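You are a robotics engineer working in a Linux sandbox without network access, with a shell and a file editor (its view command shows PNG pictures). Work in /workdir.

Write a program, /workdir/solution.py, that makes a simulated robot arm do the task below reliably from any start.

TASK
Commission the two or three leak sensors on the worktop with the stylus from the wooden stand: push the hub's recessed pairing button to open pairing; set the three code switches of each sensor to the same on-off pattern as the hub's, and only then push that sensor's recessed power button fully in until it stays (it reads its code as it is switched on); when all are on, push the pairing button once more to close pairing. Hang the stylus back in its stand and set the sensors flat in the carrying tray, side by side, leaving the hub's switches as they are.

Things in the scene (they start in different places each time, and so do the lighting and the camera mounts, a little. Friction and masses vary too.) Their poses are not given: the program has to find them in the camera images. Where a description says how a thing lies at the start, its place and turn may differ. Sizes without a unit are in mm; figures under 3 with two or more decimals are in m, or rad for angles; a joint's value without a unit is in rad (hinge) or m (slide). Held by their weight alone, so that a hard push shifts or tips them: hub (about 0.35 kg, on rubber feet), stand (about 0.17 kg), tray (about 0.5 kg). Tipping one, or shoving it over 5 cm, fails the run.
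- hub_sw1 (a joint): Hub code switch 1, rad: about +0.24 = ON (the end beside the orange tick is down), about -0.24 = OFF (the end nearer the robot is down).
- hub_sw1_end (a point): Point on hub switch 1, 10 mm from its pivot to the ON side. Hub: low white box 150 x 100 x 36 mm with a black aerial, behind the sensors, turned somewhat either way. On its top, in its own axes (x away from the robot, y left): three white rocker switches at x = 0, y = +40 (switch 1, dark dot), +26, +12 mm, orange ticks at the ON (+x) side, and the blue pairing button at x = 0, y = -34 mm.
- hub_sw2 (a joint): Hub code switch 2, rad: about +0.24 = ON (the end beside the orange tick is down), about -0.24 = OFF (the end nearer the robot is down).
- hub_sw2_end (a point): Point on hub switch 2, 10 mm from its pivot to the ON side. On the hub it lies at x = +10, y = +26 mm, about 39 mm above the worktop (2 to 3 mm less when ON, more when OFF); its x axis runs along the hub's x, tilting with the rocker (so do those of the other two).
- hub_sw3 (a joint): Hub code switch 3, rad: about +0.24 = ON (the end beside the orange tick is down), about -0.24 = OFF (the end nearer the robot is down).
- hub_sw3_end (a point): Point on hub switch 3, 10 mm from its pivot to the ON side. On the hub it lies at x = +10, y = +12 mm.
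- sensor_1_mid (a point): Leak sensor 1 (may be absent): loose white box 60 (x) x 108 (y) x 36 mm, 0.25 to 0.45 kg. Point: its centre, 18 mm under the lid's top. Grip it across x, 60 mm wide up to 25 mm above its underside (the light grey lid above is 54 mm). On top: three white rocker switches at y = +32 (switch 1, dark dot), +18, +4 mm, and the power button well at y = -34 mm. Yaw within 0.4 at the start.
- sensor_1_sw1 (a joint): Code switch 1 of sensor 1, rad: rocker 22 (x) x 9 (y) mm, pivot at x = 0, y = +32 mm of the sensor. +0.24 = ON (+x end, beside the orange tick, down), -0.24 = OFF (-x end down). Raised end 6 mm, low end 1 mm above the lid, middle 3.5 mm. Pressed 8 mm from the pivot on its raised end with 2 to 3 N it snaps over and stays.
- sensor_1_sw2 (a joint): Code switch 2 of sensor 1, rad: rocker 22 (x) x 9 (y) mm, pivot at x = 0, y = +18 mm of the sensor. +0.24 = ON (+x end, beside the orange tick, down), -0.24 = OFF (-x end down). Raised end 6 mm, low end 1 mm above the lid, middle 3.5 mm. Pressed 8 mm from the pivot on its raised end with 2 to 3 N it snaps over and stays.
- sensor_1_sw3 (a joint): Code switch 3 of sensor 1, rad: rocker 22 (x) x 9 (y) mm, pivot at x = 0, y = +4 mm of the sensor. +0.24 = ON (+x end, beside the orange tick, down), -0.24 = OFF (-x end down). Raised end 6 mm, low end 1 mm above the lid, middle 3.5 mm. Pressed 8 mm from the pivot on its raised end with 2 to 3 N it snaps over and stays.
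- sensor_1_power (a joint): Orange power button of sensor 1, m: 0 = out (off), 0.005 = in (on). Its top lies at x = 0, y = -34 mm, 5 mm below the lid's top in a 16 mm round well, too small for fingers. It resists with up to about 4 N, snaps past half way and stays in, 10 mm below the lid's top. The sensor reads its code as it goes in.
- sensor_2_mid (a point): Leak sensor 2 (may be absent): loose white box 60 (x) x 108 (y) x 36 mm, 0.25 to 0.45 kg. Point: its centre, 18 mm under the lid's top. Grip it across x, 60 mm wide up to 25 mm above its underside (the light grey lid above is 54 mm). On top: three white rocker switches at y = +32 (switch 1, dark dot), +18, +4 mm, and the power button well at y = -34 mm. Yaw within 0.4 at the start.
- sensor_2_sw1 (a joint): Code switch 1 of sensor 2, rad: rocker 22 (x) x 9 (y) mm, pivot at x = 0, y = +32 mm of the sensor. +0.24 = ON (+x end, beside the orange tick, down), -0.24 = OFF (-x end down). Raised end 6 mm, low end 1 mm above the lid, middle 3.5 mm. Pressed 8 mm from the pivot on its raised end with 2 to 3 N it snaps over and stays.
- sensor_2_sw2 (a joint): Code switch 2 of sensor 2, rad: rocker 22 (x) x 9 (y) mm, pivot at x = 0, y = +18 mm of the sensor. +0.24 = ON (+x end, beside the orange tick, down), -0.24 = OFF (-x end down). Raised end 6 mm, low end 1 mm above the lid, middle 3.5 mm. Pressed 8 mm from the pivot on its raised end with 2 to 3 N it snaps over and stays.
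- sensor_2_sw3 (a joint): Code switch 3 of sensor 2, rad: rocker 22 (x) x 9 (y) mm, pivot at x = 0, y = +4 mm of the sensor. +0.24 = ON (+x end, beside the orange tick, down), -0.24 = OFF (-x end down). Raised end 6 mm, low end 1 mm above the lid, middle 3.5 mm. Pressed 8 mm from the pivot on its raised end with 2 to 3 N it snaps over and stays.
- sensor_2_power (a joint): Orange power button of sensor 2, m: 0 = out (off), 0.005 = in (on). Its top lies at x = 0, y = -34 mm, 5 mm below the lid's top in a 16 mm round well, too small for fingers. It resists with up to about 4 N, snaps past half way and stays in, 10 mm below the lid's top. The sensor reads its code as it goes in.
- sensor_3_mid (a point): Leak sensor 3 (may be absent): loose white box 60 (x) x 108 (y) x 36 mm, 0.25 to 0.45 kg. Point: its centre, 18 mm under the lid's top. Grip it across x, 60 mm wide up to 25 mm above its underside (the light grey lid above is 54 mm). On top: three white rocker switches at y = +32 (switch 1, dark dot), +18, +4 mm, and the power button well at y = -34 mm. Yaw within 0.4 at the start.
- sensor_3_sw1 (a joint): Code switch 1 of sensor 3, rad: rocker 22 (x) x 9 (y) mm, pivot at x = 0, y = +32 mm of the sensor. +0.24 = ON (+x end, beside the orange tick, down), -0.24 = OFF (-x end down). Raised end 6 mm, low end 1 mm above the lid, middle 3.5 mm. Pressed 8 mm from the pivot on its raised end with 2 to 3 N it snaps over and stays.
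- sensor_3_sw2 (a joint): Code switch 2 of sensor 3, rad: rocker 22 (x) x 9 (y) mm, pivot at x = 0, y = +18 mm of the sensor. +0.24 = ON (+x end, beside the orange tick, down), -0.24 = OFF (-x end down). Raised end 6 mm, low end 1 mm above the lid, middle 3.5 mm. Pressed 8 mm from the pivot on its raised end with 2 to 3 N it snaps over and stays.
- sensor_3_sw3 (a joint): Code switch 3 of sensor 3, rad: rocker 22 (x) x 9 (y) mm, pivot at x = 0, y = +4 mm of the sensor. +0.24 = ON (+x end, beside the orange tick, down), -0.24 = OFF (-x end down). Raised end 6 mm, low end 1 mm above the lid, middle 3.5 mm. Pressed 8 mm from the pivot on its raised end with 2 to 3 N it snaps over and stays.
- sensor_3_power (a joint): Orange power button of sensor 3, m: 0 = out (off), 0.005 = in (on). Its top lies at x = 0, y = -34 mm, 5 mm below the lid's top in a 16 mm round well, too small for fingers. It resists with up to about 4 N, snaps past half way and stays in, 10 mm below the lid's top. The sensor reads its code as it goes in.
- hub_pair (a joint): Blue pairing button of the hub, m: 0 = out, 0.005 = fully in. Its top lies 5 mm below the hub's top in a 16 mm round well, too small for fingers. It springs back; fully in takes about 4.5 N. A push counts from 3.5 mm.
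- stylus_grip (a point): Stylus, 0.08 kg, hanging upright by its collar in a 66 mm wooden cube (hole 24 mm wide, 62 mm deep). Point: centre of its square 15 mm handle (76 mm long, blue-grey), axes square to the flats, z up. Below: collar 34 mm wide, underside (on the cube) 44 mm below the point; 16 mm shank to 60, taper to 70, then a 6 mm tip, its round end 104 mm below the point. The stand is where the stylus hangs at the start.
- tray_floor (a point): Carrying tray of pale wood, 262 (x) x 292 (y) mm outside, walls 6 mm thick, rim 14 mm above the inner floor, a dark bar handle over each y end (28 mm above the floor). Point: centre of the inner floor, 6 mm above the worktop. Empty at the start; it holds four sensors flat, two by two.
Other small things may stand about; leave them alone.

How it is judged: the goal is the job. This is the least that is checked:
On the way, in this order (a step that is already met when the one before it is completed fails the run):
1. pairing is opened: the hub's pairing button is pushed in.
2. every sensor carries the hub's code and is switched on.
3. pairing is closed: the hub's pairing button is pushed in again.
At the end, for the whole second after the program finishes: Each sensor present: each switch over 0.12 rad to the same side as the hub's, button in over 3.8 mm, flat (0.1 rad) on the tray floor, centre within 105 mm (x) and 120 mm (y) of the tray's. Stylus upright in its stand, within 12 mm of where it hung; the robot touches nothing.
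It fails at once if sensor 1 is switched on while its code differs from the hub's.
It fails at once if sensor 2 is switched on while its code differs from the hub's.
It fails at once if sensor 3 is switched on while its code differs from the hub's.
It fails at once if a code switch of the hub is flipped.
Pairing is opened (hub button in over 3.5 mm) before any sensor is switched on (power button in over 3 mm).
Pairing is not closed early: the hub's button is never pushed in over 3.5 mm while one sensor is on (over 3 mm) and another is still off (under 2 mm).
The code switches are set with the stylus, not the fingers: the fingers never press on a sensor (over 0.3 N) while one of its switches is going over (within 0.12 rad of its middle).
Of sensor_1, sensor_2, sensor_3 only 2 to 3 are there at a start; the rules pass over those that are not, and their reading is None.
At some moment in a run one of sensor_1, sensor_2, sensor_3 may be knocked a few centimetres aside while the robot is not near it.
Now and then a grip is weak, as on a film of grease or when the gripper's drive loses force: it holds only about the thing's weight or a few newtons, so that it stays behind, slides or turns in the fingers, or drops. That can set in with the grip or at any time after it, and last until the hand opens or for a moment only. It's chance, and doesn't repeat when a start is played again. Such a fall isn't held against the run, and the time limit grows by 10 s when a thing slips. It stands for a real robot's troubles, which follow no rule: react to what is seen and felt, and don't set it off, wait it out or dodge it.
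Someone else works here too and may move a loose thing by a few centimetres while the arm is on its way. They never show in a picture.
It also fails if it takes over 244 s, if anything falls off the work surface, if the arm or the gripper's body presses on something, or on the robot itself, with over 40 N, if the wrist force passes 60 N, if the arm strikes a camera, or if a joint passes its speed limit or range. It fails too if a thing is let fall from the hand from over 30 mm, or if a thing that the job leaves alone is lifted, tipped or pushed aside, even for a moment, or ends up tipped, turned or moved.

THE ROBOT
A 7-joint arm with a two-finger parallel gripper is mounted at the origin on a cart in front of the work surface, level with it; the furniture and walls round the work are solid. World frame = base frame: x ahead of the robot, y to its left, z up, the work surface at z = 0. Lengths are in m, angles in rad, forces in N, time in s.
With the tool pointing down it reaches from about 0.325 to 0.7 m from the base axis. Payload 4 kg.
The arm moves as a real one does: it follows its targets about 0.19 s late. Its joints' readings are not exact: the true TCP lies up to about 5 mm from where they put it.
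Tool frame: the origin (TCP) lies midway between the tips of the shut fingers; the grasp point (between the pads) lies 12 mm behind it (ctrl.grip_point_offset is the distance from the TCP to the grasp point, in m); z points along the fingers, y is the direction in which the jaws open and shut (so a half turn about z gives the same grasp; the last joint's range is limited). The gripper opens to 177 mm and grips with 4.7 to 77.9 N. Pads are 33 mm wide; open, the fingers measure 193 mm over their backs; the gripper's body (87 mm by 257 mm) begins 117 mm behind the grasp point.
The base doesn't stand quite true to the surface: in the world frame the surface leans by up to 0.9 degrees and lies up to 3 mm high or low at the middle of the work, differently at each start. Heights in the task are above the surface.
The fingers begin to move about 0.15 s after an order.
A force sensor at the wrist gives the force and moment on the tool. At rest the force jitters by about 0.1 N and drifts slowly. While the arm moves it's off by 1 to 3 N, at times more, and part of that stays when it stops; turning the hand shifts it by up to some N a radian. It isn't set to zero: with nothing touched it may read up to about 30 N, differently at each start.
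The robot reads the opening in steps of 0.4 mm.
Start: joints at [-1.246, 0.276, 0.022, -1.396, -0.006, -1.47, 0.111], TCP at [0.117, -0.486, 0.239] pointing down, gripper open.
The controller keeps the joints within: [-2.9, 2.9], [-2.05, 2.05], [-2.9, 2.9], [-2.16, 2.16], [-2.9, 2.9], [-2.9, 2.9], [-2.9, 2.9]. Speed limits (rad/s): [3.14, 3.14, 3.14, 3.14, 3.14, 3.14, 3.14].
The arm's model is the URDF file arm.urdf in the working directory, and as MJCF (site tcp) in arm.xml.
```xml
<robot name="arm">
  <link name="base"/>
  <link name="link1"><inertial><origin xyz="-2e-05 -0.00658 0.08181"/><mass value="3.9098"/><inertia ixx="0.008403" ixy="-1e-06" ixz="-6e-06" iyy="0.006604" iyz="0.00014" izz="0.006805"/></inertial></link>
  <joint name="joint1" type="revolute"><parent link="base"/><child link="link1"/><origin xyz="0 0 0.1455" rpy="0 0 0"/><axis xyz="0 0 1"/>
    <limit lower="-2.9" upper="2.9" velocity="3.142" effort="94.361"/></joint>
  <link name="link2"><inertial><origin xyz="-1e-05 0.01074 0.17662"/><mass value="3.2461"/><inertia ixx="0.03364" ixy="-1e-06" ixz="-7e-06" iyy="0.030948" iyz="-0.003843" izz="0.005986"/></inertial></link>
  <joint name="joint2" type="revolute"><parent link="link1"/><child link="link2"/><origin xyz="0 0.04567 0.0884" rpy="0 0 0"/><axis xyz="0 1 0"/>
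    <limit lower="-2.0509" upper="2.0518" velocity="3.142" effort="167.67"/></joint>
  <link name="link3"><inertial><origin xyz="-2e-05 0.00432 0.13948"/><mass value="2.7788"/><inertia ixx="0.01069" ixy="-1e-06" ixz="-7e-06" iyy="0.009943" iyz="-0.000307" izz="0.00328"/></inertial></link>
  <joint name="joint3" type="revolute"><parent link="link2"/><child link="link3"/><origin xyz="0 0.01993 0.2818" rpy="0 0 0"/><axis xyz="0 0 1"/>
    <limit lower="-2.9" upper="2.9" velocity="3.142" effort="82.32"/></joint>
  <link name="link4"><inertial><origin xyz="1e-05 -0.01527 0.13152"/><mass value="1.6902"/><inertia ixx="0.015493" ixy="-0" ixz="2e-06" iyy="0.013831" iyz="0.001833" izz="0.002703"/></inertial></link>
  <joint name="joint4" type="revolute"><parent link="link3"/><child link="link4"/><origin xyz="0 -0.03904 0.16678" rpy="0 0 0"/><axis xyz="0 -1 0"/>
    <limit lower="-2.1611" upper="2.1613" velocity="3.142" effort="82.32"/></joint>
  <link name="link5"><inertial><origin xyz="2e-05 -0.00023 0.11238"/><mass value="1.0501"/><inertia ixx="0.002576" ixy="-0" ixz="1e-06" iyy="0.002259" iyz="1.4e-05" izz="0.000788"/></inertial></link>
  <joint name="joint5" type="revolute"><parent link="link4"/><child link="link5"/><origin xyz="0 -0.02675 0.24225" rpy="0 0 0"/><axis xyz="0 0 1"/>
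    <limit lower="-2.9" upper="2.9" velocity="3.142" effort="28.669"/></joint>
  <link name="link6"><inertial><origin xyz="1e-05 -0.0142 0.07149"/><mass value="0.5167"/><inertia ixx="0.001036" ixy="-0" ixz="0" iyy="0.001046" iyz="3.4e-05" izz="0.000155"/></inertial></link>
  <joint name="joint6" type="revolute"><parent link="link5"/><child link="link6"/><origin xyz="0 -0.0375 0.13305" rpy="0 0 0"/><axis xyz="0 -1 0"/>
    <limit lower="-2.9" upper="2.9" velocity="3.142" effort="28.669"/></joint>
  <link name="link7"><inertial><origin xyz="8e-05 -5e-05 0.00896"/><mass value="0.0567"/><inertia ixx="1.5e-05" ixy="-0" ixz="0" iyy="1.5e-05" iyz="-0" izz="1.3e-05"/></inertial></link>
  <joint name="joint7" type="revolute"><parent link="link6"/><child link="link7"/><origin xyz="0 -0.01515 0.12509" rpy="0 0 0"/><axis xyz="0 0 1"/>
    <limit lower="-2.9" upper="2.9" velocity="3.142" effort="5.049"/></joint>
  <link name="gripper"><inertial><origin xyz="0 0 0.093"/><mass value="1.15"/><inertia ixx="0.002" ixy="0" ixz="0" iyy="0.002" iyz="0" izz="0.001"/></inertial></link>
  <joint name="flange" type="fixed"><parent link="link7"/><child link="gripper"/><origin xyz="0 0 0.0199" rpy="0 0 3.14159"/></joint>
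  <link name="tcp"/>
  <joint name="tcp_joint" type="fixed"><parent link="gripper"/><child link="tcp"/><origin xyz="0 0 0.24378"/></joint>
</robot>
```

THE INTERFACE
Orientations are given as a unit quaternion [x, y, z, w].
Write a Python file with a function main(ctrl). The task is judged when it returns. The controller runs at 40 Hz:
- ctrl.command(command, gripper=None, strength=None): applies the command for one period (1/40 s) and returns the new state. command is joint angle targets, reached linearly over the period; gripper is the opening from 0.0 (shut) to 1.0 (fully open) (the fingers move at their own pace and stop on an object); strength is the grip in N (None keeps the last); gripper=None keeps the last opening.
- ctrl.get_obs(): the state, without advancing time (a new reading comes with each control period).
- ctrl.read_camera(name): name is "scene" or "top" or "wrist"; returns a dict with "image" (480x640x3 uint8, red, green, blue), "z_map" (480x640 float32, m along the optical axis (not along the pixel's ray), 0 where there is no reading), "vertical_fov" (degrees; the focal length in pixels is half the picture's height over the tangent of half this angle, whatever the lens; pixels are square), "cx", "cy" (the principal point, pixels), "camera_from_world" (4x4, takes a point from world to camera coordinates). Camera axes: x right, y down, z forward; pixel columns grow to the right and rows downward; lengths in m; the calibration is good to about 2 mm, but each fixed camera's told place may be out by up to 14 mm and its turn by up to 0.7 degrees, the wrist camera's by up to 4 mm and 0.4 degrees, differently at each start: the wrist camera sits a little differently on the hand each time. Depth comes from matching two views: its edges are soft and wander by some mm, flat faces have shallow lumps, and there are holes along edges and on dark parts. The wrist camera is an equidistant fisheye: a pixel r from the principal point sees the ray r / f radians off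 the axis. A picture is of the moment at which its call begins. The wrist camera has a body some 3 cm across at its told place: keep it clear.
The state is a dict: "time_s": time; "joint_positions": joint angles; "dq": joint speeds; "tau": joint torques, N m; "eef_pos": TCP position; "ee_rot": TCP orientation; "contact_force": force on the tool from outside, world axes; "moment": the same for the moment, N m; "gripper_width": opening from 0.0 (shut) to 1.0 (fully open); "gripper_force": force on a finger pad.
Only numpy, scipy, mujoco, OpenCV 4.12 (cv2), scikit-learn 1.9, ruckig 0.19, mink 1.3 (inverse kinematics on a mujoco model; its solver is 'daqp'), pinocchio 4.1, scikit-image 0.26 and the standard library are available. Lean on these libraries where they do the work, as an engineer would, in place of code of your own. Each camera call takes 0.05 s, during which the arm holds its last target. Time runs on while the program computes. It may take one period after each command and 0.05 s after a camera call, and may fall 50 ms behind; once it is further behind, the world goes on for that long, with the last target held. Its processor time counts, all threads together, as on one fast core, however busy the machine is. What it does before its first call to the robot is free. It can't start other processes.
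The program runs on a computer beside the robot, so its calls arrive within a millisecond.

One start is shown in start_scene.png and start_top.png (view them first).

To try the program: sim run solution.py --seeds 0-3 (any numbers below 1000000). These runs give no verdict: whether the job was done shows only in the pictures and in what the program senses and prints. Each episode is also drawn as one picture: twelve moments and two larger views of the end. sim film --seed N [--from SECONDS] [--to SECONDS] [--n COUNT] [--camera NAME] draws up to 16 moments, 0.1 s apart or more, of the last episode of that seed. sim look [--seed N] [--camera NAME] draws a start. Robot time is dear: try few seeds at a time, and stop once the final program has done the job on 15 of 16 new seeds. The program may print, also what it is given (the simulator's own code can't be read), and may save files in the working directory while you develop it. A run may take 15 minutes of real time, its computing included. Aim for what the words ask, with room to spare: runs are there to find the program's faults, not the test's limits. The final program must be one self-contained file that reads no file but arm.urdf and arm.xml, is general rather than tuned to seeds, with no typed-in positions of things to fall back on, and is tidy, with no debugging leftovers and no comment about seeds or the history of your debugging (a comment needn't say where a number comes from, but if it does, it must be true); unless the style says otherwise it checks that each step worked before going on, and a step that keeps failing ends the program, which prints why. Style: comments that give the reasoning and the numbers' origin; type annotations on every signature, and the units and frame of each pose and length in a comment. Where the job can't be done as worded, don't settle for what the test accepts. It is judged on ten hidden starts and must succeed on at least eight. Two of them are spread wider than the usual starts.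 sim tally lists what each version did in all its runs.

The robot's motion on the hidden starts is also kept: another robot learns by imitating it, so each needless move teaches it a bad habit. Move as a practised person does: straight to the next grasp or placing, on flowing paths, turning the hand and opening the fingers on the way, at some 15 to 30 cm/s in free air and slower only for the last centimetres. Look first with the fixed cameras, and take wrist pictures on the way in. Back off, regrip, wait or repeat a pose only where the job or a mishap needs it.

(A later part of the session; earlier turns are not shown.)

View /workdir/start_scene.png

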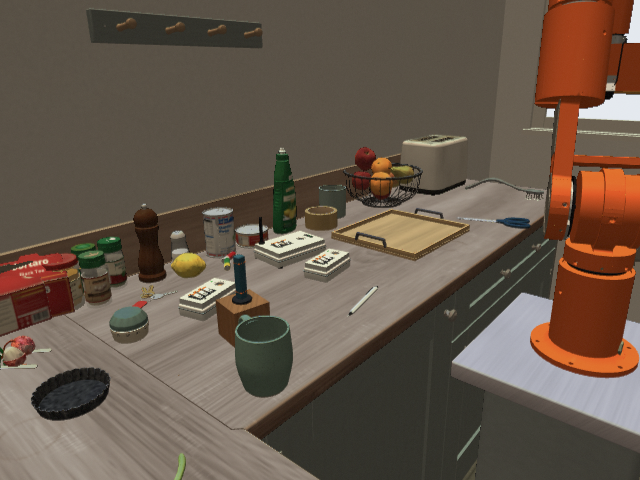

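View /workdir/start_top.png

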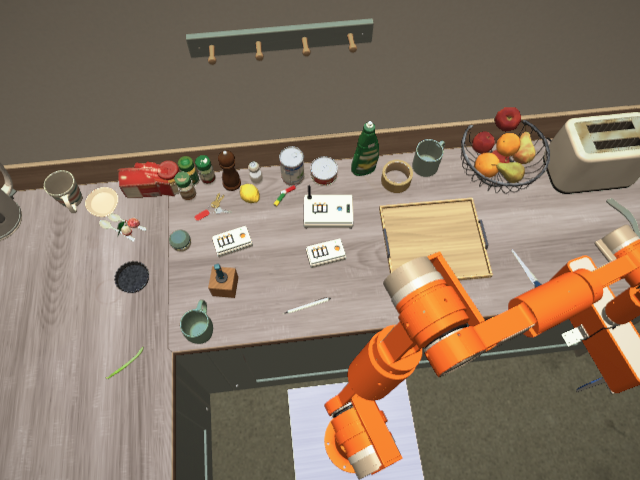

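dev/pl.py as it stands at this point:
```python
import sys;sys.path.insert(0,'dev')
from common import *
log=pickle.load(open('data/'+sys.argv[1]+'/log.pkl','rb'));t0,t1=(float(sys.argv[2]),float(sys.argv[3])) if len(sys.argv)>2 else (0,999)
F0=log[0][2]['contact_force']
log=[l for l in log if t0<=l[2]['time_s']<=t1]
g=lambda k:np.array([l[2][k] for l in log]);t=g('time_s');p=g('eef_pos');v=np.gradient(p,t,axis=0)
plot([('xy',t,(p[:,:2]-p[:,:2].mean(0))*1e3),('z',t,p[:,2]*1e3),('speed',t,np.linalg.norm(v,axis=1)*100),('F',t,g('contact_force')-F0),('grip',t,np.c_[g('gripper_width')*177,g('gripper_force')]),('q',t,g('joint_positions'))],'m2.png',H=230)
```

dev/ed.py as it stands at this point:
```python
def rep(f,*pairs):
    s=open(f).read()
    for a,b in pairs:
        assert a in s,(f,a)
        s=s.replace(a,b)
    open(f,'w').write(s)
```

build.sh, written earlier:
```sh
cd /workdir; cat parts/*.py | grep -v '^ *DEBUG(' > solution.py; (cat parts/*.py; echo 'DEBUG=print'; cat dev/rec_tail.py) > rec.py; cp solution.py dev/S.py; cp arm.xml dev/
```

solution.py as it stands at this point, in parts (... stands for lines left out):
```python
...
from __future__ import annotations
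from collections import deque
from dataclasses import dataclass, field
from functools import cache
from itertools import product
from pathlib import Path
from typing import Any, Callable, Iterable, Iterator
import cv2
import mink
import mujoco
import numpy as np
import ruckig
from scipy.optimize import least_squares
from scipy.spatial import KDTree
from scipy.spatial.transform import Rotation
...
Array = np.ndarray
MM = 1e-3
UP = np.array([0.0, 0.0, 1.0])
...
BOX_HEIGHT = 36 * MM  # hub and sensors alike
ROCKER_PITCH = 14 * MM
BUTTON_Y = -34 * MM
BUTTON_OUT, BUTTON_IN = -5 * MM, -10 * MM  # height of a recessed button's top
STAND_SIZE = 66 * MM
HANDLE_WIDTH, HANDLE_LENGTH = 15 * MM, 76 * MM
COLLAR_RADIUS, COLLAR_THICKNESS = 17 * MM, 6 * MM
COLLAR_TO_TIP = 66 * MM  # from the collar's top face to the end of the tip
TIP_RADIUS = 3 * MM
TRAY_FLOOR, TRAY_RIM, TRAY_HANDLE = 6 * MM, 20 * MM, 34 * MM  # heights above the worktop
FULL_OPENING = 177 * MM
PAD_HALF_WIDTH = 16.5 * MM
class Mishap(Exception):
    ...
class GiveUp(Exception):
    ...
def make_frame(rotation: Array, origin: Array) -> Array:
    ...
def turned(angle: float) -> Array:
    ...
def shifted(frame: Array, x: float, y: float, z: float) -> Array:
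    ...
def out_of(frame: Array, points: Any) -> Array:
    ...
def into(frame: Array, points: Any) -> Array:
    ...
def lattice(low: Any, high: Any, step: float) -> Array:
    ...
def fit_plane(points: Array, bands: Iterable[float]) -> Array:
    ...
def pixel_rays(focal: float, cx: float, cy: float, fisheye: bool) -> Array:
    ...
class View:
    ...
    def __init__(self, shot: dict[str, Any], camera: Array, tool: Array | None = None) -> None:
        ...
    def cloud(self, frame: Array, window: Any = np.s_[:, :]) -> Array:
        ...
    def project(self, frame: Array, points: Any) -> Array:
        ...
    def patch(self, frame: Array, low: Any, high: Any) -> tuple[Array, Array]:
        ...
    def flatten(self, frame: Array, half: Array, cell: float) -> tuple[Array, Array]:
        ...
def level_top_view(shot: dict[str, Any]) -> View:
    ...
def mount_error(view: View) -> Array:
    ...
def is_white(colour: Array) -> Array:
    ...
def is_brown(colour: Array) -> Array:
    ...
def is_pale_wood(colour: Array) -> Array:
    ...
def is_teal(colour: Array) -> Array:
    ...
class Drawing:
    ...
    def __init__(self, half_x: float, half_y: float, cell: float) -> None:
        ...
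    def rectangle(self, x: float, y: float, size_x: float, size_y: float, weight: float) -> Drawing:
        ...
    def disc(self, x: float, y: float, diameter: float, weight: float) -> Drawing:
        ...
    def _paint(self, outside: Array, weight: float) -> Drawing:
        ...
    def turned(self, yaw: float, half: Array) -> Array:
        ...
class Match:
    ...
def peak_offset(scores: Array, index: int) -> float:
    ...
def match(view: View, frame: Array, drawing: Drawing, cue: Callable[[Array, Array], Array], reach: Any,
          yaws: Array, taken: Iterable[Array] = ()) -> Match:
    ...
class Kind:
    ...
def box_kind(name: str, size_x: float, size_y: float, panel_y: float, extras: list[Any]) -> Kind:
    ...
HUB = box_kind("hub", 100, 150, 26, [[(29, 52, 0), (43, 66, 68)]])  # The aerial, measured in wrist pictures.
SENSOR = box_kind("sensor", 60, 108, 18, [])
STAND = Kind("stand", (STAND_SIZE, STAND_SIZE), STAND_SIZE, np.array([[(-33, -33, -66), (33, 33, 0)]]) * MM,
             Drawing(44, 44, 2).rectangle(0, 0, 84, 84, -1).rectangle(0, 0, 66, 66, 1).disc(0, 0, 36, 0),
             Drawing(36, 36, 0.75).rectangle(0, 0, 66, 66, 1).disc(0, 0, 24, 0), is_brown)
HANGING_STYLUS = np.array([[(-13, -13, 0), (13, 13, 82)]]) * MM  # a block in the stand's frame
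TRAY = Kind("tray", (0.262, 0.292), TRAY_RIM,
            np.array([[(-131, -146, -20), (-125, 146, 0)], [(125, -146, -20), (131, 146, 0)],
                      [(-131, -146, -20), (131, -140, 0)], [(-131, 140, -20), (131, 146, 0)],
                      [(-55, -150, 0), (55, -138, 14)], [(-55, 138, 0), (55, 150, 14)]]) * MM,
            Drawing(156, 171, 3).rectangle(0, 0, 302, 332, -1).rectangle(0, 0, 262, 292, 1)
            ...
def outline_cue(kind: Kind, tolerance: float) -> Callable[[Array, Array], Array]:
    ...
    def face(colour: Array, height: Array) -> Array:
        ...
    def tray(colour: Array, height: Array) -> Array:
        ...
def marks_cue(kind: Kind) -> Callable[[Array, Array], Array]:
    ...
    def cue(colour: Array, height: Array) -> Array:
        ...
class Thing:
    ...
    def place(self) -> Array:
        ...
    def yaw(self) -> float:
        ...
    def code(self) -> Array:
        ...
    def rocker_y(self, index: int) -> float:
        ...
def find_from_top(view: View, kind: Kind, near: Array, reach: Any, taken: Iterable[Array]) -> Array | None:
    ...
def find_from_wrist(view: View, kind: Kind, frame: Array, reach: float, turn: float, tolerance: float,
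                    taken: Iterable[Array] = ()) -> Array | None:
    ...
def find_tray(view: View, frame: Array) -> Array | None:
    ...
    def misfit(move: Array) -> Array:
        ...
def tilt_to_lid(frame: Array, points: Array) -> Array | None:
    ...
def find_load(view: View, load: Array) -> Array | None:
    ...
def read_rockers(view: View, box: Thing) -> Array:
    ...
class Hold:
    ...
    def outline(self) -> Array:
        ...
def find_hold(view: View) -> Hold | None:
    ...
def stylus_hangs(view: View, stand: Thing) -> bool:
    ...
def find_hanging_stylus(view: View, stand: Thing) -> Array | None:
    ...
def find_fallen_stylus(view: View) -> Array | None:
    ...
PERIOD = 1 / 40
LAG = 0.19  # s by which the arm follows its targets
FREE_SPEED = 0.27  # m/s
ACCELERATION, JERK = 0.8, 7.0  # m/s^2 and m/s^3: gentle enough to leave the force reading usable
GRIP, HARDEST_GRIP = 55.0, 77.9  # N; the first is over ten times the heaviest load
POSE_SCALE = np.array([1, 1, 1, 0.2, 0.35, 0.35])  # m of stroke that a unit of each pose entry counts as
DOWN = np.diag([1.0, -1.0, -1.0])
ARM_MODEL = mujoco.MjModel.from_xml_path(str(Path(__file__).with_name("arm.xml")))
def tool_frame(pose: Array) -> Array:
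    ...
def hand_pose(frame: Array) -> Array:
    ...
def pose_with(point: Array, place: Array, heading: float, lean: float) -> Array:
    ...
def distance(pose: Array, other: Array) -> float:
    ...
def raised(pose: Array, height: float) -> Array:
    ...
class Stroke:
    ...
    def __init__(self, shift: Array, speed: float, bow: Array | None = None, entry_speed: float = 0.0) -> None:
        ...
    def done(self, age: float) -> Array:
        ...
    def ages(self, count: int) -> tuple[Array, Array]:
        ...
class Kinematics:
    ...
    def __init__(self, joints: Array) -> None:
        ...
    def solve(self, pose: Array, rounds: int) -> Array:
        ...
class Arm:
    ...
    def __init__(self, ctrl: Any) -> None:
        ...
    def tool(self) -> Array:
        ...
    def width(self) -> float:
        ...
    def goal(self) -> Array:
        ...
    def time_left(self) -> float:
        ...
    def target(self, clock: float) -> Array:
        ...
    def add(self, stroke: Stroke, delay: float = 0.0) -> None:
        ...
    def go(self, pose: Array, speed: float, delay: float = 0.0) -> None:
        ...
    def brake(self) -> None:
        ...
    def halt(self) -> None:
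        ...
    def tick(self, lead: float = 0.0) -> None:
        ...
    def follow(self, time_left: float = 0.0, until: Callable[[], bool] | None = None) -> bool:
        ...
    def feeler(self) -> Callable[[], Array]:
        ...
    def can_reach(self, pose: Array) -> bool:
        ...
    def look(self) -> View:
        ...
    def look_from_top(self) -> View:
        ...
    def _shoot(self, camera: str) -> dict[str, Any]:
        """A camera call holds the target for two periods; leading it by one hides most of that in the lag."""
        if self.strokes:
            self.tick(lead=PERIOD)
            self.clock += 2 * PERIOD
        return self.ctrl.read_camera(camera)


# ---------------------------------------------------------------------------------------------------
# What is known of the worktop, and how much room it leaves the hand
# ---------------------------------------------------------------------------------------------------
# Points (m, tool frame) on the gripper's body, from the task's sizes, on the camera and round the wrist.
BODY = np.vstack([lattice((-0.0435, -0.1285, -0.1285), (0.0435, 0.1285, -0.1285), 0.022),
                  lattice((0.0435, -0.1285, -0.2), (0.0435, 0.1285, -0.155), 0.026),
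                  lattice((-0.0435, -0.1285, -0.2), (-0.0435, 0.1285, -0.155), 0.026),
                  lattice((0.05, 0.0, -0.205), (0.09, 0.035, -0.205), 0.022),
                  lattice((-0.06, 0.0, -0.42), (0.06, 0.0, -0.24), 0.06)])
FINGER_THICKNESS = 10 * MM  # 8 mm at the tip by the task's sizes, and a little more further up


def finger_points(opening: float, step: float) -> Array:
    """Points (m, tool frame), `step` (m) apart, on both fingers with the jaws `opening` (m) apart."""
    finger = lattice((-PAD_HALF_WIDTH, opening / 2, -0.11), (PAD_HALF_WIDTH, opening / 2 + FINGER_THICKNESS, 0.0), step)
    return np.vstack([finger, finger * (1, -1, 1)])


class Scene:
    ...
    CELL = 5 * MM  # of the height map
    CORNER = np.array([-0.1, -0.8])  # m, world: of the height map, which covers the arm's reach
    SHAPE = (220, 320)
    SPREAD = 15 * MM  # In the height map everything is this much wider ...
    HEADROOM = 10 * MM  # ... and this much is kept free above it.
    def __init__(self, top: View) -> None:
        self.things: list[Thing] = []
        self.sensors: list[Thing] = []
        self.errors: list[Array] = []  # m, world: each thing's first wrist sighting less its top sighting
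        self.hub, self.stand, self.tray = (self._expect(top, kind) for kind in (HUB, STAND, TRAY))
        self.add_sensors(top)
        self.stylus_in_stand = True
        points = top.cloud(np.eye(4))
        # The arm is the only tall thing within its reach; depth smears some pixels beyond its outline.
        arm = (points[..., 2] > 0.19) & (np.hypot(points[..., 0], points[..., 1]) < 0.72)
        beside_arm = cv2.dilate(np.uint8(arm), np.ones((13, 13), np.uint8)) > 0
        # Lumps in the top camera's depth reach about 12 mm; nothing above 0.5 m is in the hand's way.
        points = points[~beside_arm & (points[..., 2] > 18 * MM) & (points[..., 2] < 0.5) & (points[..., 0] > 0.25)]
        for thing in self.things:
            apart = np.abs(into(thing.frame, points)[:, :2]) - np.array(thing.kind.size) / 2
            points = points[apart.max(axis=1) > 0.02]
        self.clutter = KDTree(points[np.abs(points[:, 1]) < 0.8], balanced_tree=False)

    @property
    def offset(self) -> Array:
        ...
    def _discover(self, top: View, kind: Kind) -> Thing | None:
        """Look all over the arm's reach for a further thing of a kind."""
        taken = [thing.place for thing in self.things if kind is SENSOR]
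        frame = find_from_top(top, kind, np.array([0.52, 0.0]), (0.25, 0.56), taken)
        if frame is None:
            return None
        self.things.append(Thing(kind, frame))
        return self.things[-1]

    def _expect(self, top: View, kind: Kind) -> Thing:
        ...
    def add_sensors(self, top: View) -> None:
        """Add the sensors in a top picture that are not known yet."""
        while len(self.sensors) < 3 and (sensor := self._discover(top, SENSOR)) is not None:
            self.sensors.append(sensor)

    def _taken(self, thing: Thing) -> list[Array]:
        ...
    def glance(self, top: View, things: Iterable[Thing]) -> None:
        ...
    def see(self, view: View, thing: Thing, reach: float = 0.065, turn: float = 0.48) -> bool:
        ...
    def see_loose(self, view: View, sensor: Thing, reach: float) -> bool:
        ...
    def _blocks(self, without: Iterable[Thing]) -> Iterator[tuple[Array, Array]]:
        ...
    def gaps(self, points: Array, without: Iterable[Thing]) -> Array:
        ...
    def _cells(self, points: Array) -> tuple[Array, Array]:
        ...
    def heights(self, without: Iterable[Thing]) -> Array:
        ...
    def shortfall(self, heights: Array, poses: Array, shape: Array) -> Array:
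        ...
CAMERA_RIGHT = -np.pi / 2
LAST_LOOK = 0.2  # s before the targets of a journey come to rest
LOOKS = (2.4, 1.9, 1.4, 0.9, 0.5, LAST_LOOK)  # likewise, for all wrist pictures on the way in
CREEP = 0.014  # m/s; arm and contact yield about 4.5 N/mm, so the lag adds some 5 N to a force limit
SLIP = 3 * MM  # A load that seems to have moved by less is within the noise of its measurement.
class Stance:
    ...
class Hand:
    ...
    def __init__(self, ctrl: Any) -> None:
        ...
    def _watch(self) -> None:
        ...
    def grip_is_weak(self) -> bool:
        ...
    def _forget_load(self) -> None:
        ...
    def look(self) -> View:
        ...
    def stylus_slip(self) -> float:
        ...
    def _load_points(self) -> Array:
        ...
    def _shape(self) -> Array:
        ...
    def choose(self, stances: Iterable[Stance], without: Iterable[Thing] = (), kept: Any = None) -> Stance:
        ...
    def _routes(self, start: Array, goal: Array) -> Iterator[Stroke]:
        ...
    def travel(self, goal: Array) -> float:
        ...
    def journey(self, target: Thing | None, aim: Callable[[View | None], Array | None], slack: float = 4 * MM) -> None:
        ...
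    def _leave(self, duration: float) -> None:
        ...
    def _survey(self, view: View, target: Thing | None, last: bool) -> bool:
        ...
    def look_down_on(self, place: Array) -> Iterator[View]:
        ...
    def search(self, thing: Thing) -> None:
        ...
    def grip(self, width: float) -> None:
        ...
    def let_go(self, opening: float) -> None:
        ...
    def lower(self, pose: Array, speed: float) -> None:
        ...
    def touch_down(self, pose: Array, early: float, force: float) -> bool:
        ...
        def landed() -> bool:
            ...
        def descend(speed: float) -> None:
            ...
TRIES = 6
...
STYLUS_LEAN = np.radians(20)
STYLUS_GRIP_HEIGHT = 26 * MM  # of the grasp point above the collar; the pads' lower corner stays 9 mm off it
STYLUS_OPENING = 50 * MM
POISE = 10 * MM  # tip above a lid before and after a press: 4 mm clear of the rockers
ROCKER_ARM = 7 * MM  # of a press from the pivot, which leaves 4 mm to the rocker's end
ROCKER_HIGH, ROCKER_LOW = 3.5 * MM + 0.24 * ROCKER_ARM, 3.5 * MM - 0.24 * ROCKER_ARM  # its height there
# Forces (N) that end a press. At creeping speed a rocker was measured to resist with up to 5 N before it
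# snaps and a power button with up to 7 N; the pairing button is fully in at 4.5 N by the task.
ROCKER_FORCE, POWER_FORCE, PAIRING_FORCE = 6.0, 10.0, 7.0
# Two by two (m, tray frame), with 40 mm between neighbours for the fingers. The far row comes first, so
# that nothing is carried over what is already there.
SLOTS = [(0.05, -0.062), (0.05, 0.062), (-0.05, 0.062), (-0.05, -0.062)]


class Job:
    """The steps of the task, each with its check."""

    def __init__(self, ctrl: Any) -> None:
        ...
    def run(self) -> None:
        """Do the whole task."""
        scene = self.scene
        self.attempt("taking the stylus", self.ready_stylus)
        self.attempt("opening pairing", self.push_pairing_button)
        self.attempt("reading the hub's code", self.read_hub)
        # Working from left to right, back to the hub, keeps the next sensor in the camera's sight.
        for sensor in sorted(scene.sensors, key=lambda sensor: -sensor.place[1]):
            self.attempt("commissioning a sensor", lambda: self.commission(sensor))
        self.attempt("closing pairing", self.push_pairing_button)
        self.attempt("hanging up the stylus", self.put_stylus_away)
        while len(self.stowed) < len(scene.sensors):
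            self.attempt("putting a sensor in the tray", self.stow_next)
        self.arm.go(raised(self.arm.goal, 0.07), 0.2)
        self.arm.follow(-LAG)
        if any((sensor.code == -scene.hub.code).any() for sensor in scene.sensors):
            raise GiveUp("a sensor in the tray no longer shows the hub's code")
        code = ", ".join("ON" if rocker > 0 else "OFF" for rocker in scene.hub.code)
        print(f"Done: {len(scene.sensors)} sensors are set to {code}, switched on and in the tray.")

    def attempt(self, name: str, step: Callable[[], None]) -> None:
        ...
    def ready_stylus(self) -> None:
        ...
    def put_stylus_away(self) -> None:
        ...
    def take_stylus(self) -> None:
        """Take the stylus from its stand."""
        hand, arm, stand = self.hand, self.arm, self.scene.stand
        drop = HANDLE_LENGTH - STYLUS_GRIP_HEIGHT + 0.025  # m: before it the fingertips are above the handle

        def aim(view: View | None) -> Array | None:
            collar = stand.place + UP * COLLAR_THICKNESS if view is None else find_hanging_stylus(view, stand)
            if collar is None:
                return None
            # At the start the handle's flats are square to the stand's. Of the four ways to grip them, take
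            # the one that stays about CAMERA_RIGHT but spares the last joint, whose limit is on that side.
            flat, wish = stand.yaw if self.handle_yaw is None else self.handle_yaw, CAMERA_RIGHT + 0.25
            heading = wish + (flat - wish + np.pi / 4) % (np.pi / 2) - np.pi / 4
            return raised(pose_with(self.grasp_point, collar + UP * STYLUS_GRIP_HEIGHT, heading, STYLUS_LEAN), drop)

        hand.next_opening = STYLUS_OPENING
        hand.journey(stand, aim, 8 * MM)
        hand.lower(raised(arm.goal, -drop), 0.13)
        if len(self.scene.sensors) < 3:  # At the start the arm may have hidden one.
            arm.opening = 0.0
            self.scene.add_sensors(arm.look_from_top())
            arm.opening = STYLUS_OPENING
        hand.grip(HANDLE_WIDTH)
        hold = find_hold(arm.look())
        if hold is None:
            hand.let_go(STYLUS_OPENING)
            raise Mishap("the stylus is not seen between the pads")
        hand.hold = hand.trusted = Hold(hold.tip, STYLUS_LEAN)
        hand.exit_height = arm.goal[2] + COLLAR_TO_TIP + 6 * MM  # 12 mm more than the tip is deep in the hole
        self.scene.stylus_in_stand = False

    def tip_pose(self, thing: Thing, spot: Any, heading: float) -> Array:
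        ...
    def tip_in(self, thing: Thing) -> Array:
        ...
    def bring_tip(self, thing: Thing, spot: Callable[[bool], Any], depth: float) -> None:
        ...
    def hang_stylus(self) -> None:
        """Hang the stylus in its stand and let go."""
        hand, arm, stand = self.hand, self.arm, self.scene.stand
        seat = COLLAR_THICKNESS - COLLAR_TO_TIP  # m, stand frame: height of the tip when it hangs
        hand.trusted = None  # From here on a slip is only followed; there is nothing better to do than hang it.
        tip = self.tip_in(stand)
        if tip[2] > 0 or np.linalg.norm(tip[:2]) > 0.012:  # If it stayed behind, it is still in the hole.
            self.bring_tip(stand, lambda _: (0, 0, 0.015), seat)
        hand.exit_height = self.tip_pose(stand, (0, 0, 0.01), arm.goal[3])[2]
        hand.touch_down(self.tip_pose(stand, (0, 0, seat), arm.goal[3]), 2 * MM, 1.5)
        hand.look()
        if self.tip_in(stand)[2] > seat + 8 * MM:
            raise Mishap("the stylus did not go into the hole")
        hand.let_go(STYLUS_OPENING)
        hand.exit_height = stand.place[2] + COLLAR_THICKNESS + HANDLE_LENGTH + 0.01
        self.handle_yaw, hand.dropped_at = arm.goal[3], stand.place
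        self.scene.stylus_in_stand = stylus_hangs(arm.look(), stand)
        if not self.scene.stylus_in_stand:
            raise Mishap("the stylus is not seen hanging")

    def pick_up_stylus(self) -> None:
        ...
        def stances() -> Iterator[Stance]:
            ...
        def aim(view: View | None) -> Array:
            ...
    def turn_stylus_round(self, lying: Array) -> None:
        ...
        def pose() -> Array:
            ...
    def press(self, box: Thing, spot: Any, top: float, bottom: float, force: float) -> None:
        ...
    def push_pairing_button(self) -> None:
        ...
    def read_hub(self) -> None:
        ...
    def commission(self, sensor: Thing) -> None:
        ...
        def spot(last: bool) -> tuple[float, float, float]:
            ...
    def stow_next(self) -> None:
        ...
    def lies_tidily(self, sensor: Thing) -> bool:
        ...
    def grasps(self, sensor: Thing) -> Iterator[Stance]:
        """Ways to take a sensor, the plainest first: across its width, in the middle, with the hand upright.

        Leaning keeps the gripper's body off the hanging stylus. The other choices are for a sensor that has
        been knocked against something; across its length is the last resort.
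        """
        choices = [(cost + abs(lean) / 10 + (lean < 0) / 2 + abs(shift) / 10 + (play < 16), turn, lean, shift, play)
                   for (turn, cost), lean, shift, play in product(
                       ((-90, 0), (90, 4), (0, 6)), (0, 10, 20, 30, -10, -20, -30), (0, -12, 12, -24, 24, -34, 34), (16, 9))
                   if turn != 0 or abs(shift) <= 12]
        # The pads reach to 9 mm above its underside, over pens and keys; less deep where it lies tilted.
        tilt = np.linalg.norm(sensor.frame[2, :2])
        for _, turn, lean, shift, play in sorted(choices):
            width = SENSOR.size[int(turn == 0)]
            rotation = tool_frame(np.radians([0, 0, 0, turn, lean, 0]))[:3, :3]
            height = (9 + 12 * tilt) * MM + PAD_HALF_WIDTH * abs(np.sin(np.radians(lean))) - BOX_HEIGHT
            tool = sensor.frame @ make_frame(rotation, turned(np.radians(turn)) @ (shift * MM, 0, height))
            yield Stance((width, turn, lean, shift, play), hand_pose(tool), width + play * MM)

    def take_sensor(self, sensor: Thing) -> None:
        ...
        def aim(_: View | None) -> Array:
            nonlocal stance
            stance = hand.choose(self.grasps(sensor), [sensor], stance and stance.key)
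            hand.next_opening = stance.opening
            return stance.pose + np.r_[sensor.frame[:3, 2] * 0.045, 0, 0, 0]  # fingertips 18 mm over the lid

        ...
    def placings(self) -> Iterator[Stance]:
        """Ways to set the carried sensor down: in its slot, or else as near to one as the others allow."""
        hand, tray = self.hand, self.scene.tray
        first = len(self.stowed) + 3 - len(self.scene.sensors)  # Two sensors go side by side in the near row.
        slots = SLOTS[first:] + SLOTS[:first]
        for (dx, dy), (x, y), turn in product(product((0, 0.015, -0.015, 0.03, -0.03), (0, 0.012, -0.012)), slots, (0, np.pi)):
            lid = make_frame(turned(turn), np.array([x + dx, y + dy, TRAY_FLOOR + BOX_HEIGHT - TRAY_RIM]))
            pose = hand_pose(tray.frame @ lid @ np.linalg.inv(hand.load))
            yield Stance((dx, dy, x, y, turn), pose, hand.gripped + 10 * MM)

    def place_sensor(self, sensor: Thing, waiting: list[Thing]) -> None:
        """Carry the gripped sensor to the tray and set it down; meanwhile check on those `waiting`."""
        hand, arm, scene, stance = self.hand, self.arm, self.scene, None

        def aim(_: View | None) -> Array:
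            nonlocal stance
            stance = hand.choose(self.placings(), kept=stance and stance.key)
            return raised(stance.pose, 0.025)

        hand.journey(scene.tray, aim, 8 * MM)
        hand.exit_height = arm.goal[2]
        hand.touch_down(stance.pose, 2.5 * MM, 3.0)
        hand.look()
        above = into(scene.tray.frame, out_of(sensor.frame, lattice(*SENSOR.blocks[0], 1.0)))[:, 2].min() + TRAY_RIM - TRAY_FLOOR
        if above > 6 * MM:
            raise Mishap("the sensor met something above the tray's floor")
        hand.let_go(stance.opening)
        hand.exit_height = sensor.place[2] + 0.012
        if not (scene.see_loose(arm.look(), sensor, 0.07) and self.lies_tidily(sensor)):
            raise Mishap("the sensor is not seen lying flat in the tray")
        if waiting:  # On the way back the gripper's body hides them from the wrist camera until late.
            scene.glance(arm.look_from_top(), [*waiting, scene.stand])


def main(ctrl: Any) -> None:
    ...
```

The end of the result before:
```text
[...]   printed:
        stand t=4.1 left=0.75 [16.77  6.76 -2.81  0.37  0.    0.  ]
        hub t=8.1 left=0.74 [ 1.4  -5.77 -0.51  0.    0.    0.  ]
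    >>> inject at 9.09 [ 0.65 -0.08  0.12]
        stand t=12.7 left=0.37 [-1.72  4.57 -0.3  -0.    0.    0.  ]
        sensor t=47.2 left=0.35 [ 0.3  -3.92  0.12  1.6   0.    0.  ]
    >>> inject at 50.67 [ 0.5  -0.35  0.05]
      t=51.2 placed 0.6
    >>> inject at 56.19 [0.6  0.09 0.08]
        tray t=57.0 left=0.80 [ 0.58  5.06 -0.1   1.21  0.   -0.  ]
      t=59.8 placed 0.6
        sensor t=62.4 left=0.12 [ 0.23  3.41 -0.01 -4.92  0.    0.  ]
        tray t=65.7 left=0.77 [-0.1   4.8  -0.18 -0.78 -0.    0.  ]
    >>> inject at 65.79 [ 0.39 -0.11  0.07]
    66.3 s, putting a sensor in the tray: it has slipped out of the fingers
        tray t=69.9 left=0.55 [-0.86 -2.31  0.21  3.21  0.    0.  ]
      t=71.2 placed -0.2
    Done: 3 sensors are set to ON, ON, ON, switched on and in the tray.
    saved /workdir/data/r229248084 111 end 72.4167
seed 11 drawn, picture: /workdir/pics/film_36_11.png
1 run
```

```bash
cd /workdir && python dev/pl.py r229248084
```

View /workdir/m2.png

View /workdir/pics/film_36_11.png

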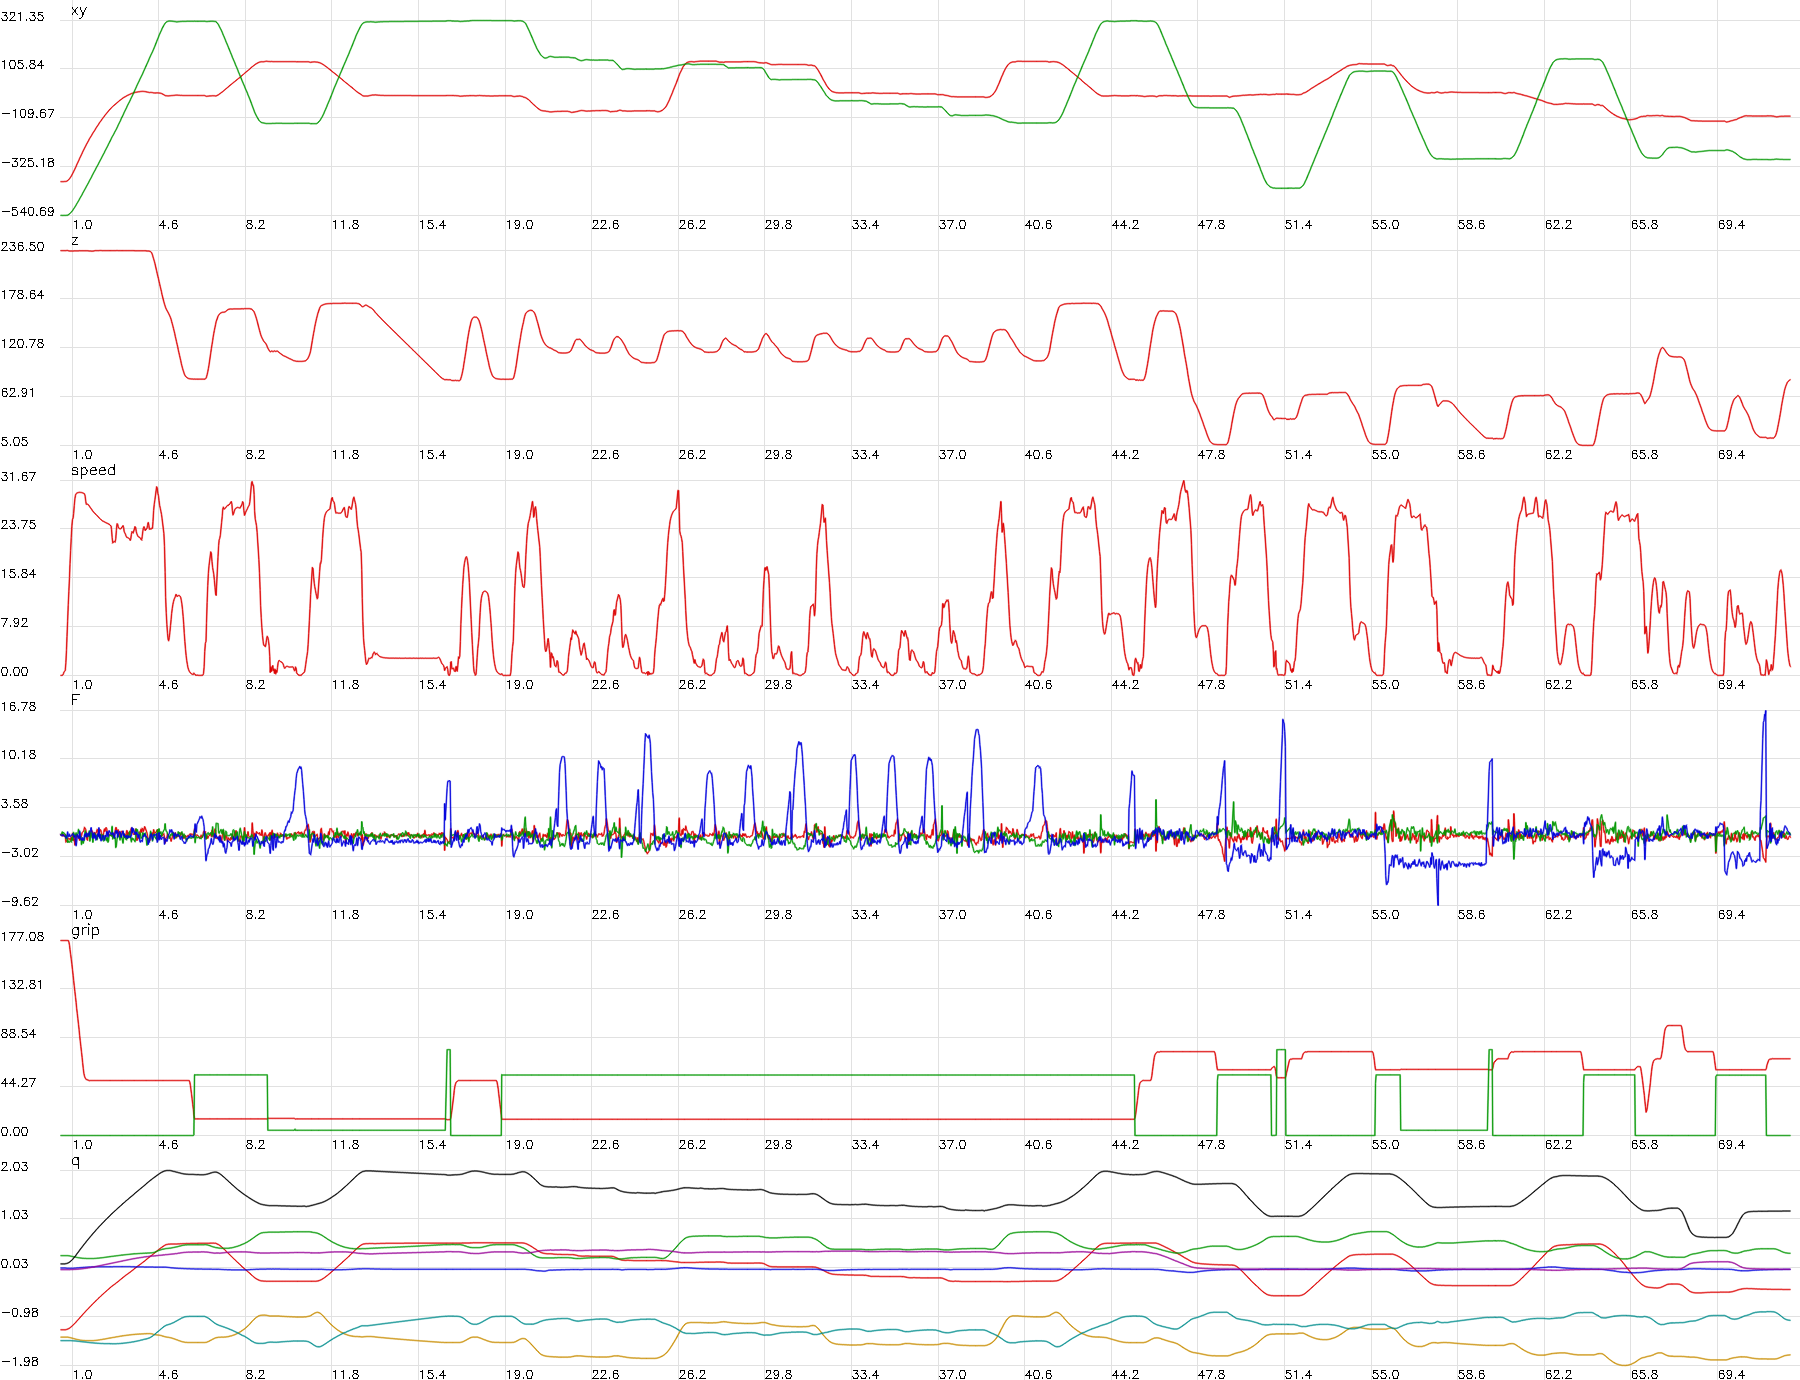

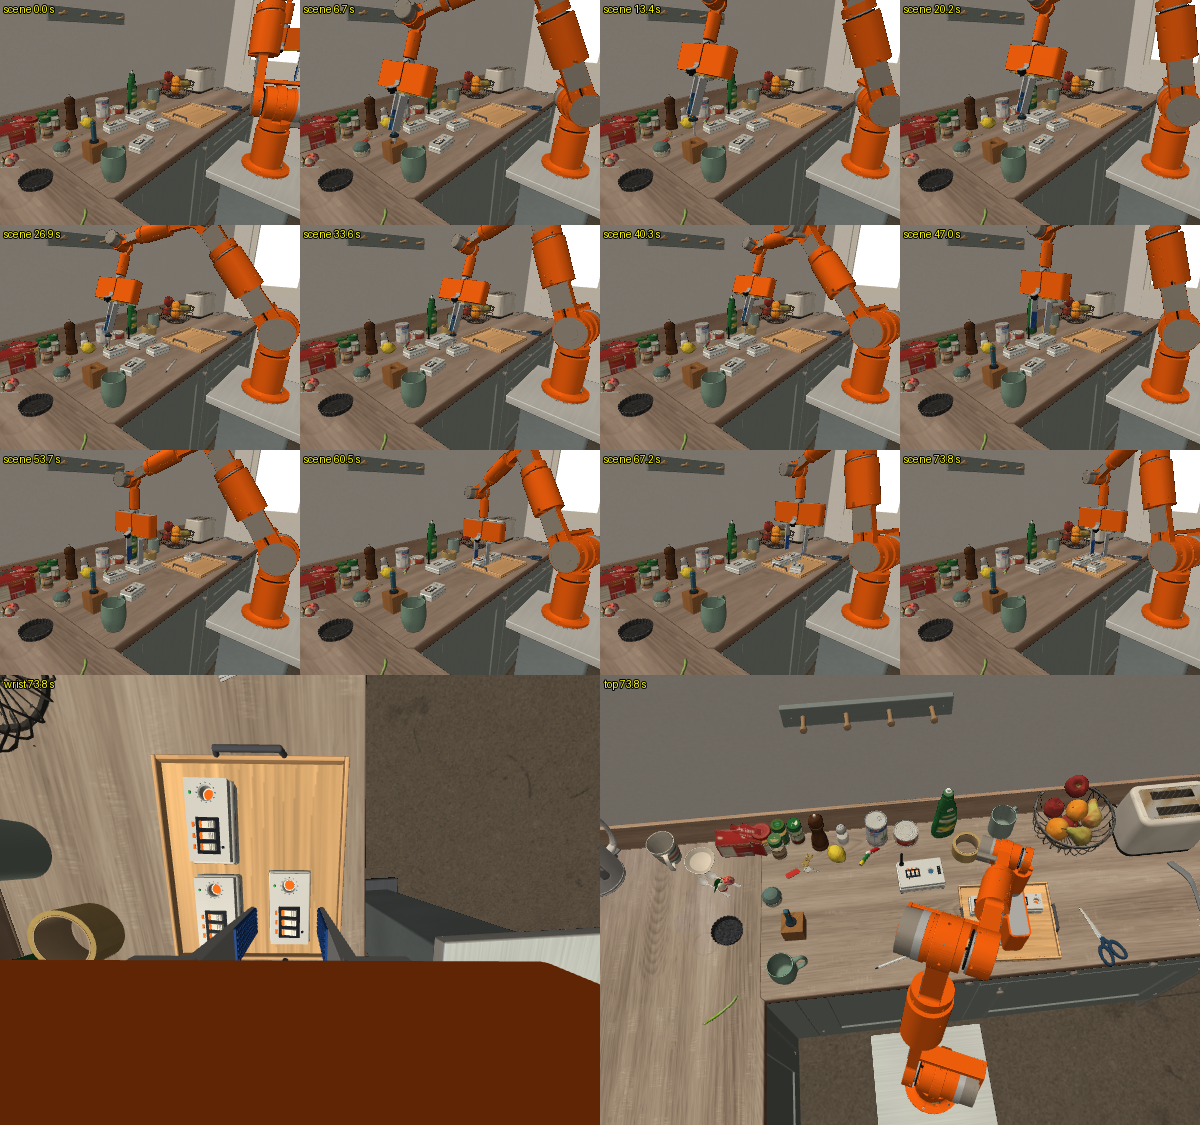

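```bash
cd /workdir && python - <<'E'
import sys;sys.path.insert(0,'dev')
from ed import rep
rep('parts/f_scene.py',
('''        self.add_sensors(top)
        self.stylus_in_stand = True
''','''        self.stylus_in_stand = True
'''),
('''        for thing in self.things:
            apart = np.abs(into(thing.frame, points)[:, :2]) - np.array(thing.kind.size) / 2
            points = points[apart.max(axis=1) > 0.02]
        self.clutter = KDTree(points[np.abs(points[:, 1]) < 0.8], balanced_tree=False)
''','''        self.clutter = KDTree(points[np.abs(points[:, 1]) < 0.8], balanced_tree=False)
        self.add_sensors(top)
'''),
('''        """Add the sensors in a top picture that are not known yet."""
        while len(self.sensors) < 3 and (sensor := self._discover(top, SENSOR)) is not None:
            self.sensors.append(sensor)
''','''        """Add the sensors in a top picture that are not known yet, and take all known things out of the clutter."""
        while len(self.sensors) < 3 and (sensor := self._discover(top, SENSOR)) is not None:
            self.sensors.append(sensor)
        points = self.clutter.data
        for thing in self.things:
            apart = np.abs(into(thing.frame, points)[:, :2]) - np.array(thing.kind.size) / 2
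            points = points[apart.max(axis=1) > 0.02]
        self.clutter = KDTree(points, balanced_tree=False)
'''),
('''    finger = lattice((-PAD_HALF_WIDTH, opening / 2, -0.11), (PAD_HALF_WIDTH, opening / 2 + FINGER_THICKNESS, 0.0), step)
''','''    inner, outer = opening / 2, opening / 2 + FINGER_THICKNESS
    finger = lattice((-PAD_HALF_WIDTH, inner, -0.11), (PAD_HALF_WIDTH, outer, 0.0), step)
'''),
('''        """Look all over the arm's reach for a further thing of a kind."""
        taken = [thing.place for thing in self.things if kind is SENSOR]
        frame = find_from_top(top, kind, np.array([0.52, 0.0]), (0.25, 0.56), taken)
''','''        """Look for a further thing of a kind, all over the part of the worktop that the arm can reach."""
        taken = [thing.place for thing in self.things if kind is SENSOR]
        frame = find_from_top(top, kind, REACH_MIDDLE, REACH_HALF_SIZE, taken)
'''),
('''FINGER_THICKNESS = 10 * MM  # 8 mm at the tip by the task's sizes, and a little more further up
''','''FINGER_THICKNESS = 10 * MM  # 8 mm at the tip by the task's sizes, and a little more further up
# m, world: a rectangle round the arm's reach (0.325 to 0.7 m from the base) on the worktop in front of it
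REACH_MIDDLE, REACH_HALF_SIZE = np.array([0.52, 0.0]), (0.25, 0.56)
'''))
rep('parts/h_job.py',
('''        self.attempt("opening pairing"''','''        if len(scene.sensors) < 3:  # From where it started, the arm may have hidden one.
            scene.add_sensors(self.arm.look_from_top())
        if len(scene.sensors) < 2:
            raise GiveUp("the top camera shows fewer than two sensors")
        self.attempt("opening pairing"'''),
('''        if len(self.scene.sensors) < 3:  # At the start the arm may have hidden one.
            arm.opening = 0.0
            self.scene.add_sensors(arm.look_from_top())
            arm.opening = STYLUS_OPENING
''',''),
('''        hand, arm, stand = self.hand, self.arm, self.scene.stand
        drop = HANDLE''','''        hand, arm, stand, stance = self.hand, self.arm, self.scene.stand, None
        drop = HANDLE'''),
('''            collar = stand.place + UP * COLLAR_THICKNESS if view''','''            nonlocal stance
            collar = stand.place + UP * COLLAR_THICKNESS if view'''),
('''            # At the start the handle's flats are square to the stand's. Of the four ways to grip them, take
            # the one that stays about CAMERA_RIGHT but spares the last joint, whose limit is on that side.
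            flat, wish = stand.yaw if self.handle_yaw is None else self.handle_yaw, CAMERA_RIGHT + 0.25
            heading = wish + (flat - wish + np.pi / 4) % (np.pi / 2) - np.pi / 4
            return raised(pose_with(self.grasp_point, collar + UP * STYLUS_GRIP_HEIGHT, heading, STYLUS_LEAN), drop)
''','''            # At the start the handle's flats are square to the stand's. Of the four ways to grip them, prefer
            # the one that stays about CAMERA_RIGHT but spares the last joint, whose limit is on that side.
            flat, grip = stand.yaw if self.handle_yaw is None else self.handle_yaw, collar + UP * STYLUS_GRIP_HEIGHT
            sides = sorted(range(4), key=lambda side: -np.cos(flat + side * np.pi / 2 - CAMERA_RIGHT - 0.25))
            stance = hand.choose((Stance(side, pose_with(self.grasp_point, grip, flat + side * np.pi / 2, STYLUS_LEAN),
                                         STYLUS_OPENING) for side in sides), kept=stance and stance.key)
            return raised(stance.pose, drop)
'''),
('''        choices = [(cost + abs(lean) / 10 + (lean < 0) / 2 + abs(shift) / 10 + (play < 16), turn, lean, shift, play)
                   for (turn, cost), lean, shift, play in product(
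                       ((-90, 0), (90, 4), (0, 6)), (0, 10, 20, 30, -10, -20, -30), (0, -12, 12, -24, 24, -34, 34), (16, 9))
                   if turn != 0 or abs(shift) <= 12]
''','''        turns = {-90: 0, 90: 4, 0: 6}  # degrees from the sensor's x axis to the camera's side, and the cost of each
        leans = (0, 10, 20, 30, -10, -20, -30)  # degrees
        shifts, plays = (0, -12, 12, -24, 24, -34, 34), (16, 9)  # mm off the middle; mm to spare between the jaws
        choices = [(turns[turn] + (abs(lean) + abs(shift)) / 10 + (lean < 0) / 2 + (play < 16), turn, lean, shift, play)
                   for turn, lean, shift, play in product(turns, leans, shifts, plays) if turn != 0 or abs(shift) <= 12]
'''),
('''        first = len(self.stowed) + 3 - len(self.scene.sensors)  # Two sensors go side by side in the near row.
        slots = SLOTS[first:] + SLOTS[:first]
        for (dx, dy), (x, y), turn in product(product((0, 0.015, -0.015, 0.03, -0.03), (0, 0.012, -0.012)), slots, (0, np.pi)):
''','''        first = len(self.stowed) + 3 - len(self.scene.sensors)  # Two sensors go side by side at the near end.
        nudges = product((0, 0.015, -0.015, 0.03, -0.03), (0, 0.012, -0.012))  # m, tray frame
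        for (dx, dy), (x, y), turn in product(nudges, SLOTS[first:] + SLOTS[:first], (0, np.pi)):
'''),
('''        above = into(scene.tray.frame, out_of(sensor.frame, lattice(*SENSOR.blocks[0], 1.0)))[:, 2].min() + TRAY_RIM - TRAY_FLOOR
''','''        corners = into(scene.tray.frame, out_of(sensor.frame, lattice(*SENSOR.blocks[0], 1.0)))
        above = corners[:, 2].min() + TRAY_RIM - TRAY_FLOOR
'''),
('''# Two by two (m, tray frame), with 40 mm between neighbours for the fingers. The far row comes first, so
# that nothing is carried over what is already there.''','''# Two by two (m, tray frame), with 40 mm between neighbours for the fingers. The sensors come from the +y
# side, so a place at the far end is filled first and nothing is carried over what is already there.'''))
E
sh build.sh; awk 'length>120{print FILENAME": "FNR": "length}' solution.py; python -m pyflakes solution.py 2>/dev/null; python - <<'E'
import ast,re
src=open('/workdir/solution.py').read();t=ast.parse(src)
names=[n.id for n in ast.walk(t) if isinstance(n,ast.Name) and isinstance(n.ctx,ast.Load)]+[n.attr for n in ast.walk(t) if isinstance(n,ast.Attribute)]
defs=[n.name for n in ast.walk(t) if isinstance(n,(ast.FunctionDef,ast.ClassDef))]+[n.id for n in ast.walk(t) if isinstance(n,ast.Name) and isinstance(n.ctx,ast.Store)]+[a.asname or a.name for n in ast.walk(t) if isinstance(n,(ast.Import,ast.ImportFrom)) for a in n.names]
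print('unused',sorted(set(defs)-set(names)))
for f in ast.walk(t):
    if isinstance(f,ast.FunctionDef):
        if f.returns is None or any(a.annotation is None and a.arg!='self' for a in f.args.args): print('annot',f.name)
        if not ast.get_docstring(f): print('nodoc',f.name,f.lineno)
print(len(src.splitlines()))
E
grep -n -i -E 'debug|seed' solution.py
```

```text
unused ['TRAY_HANDLE', '_', '__init__', 'annotations', 'main']
nodoc face 352
nodoc tray 359
nodoc cue 374
nodoc __init__ 690
nodoc __init__ 709
nodoc __init__ 855
nodoc __init__ 1009
nodoc __init__ 1316
nodoc landed 1277
nodoc descend 1281
nodoc aim 1383
nodoc stances 1462
nodoc aim 1475
nodoc pose 1501
nodoc spot 1544
nodoc aim 1625
nodoc aim 1652
1678
```

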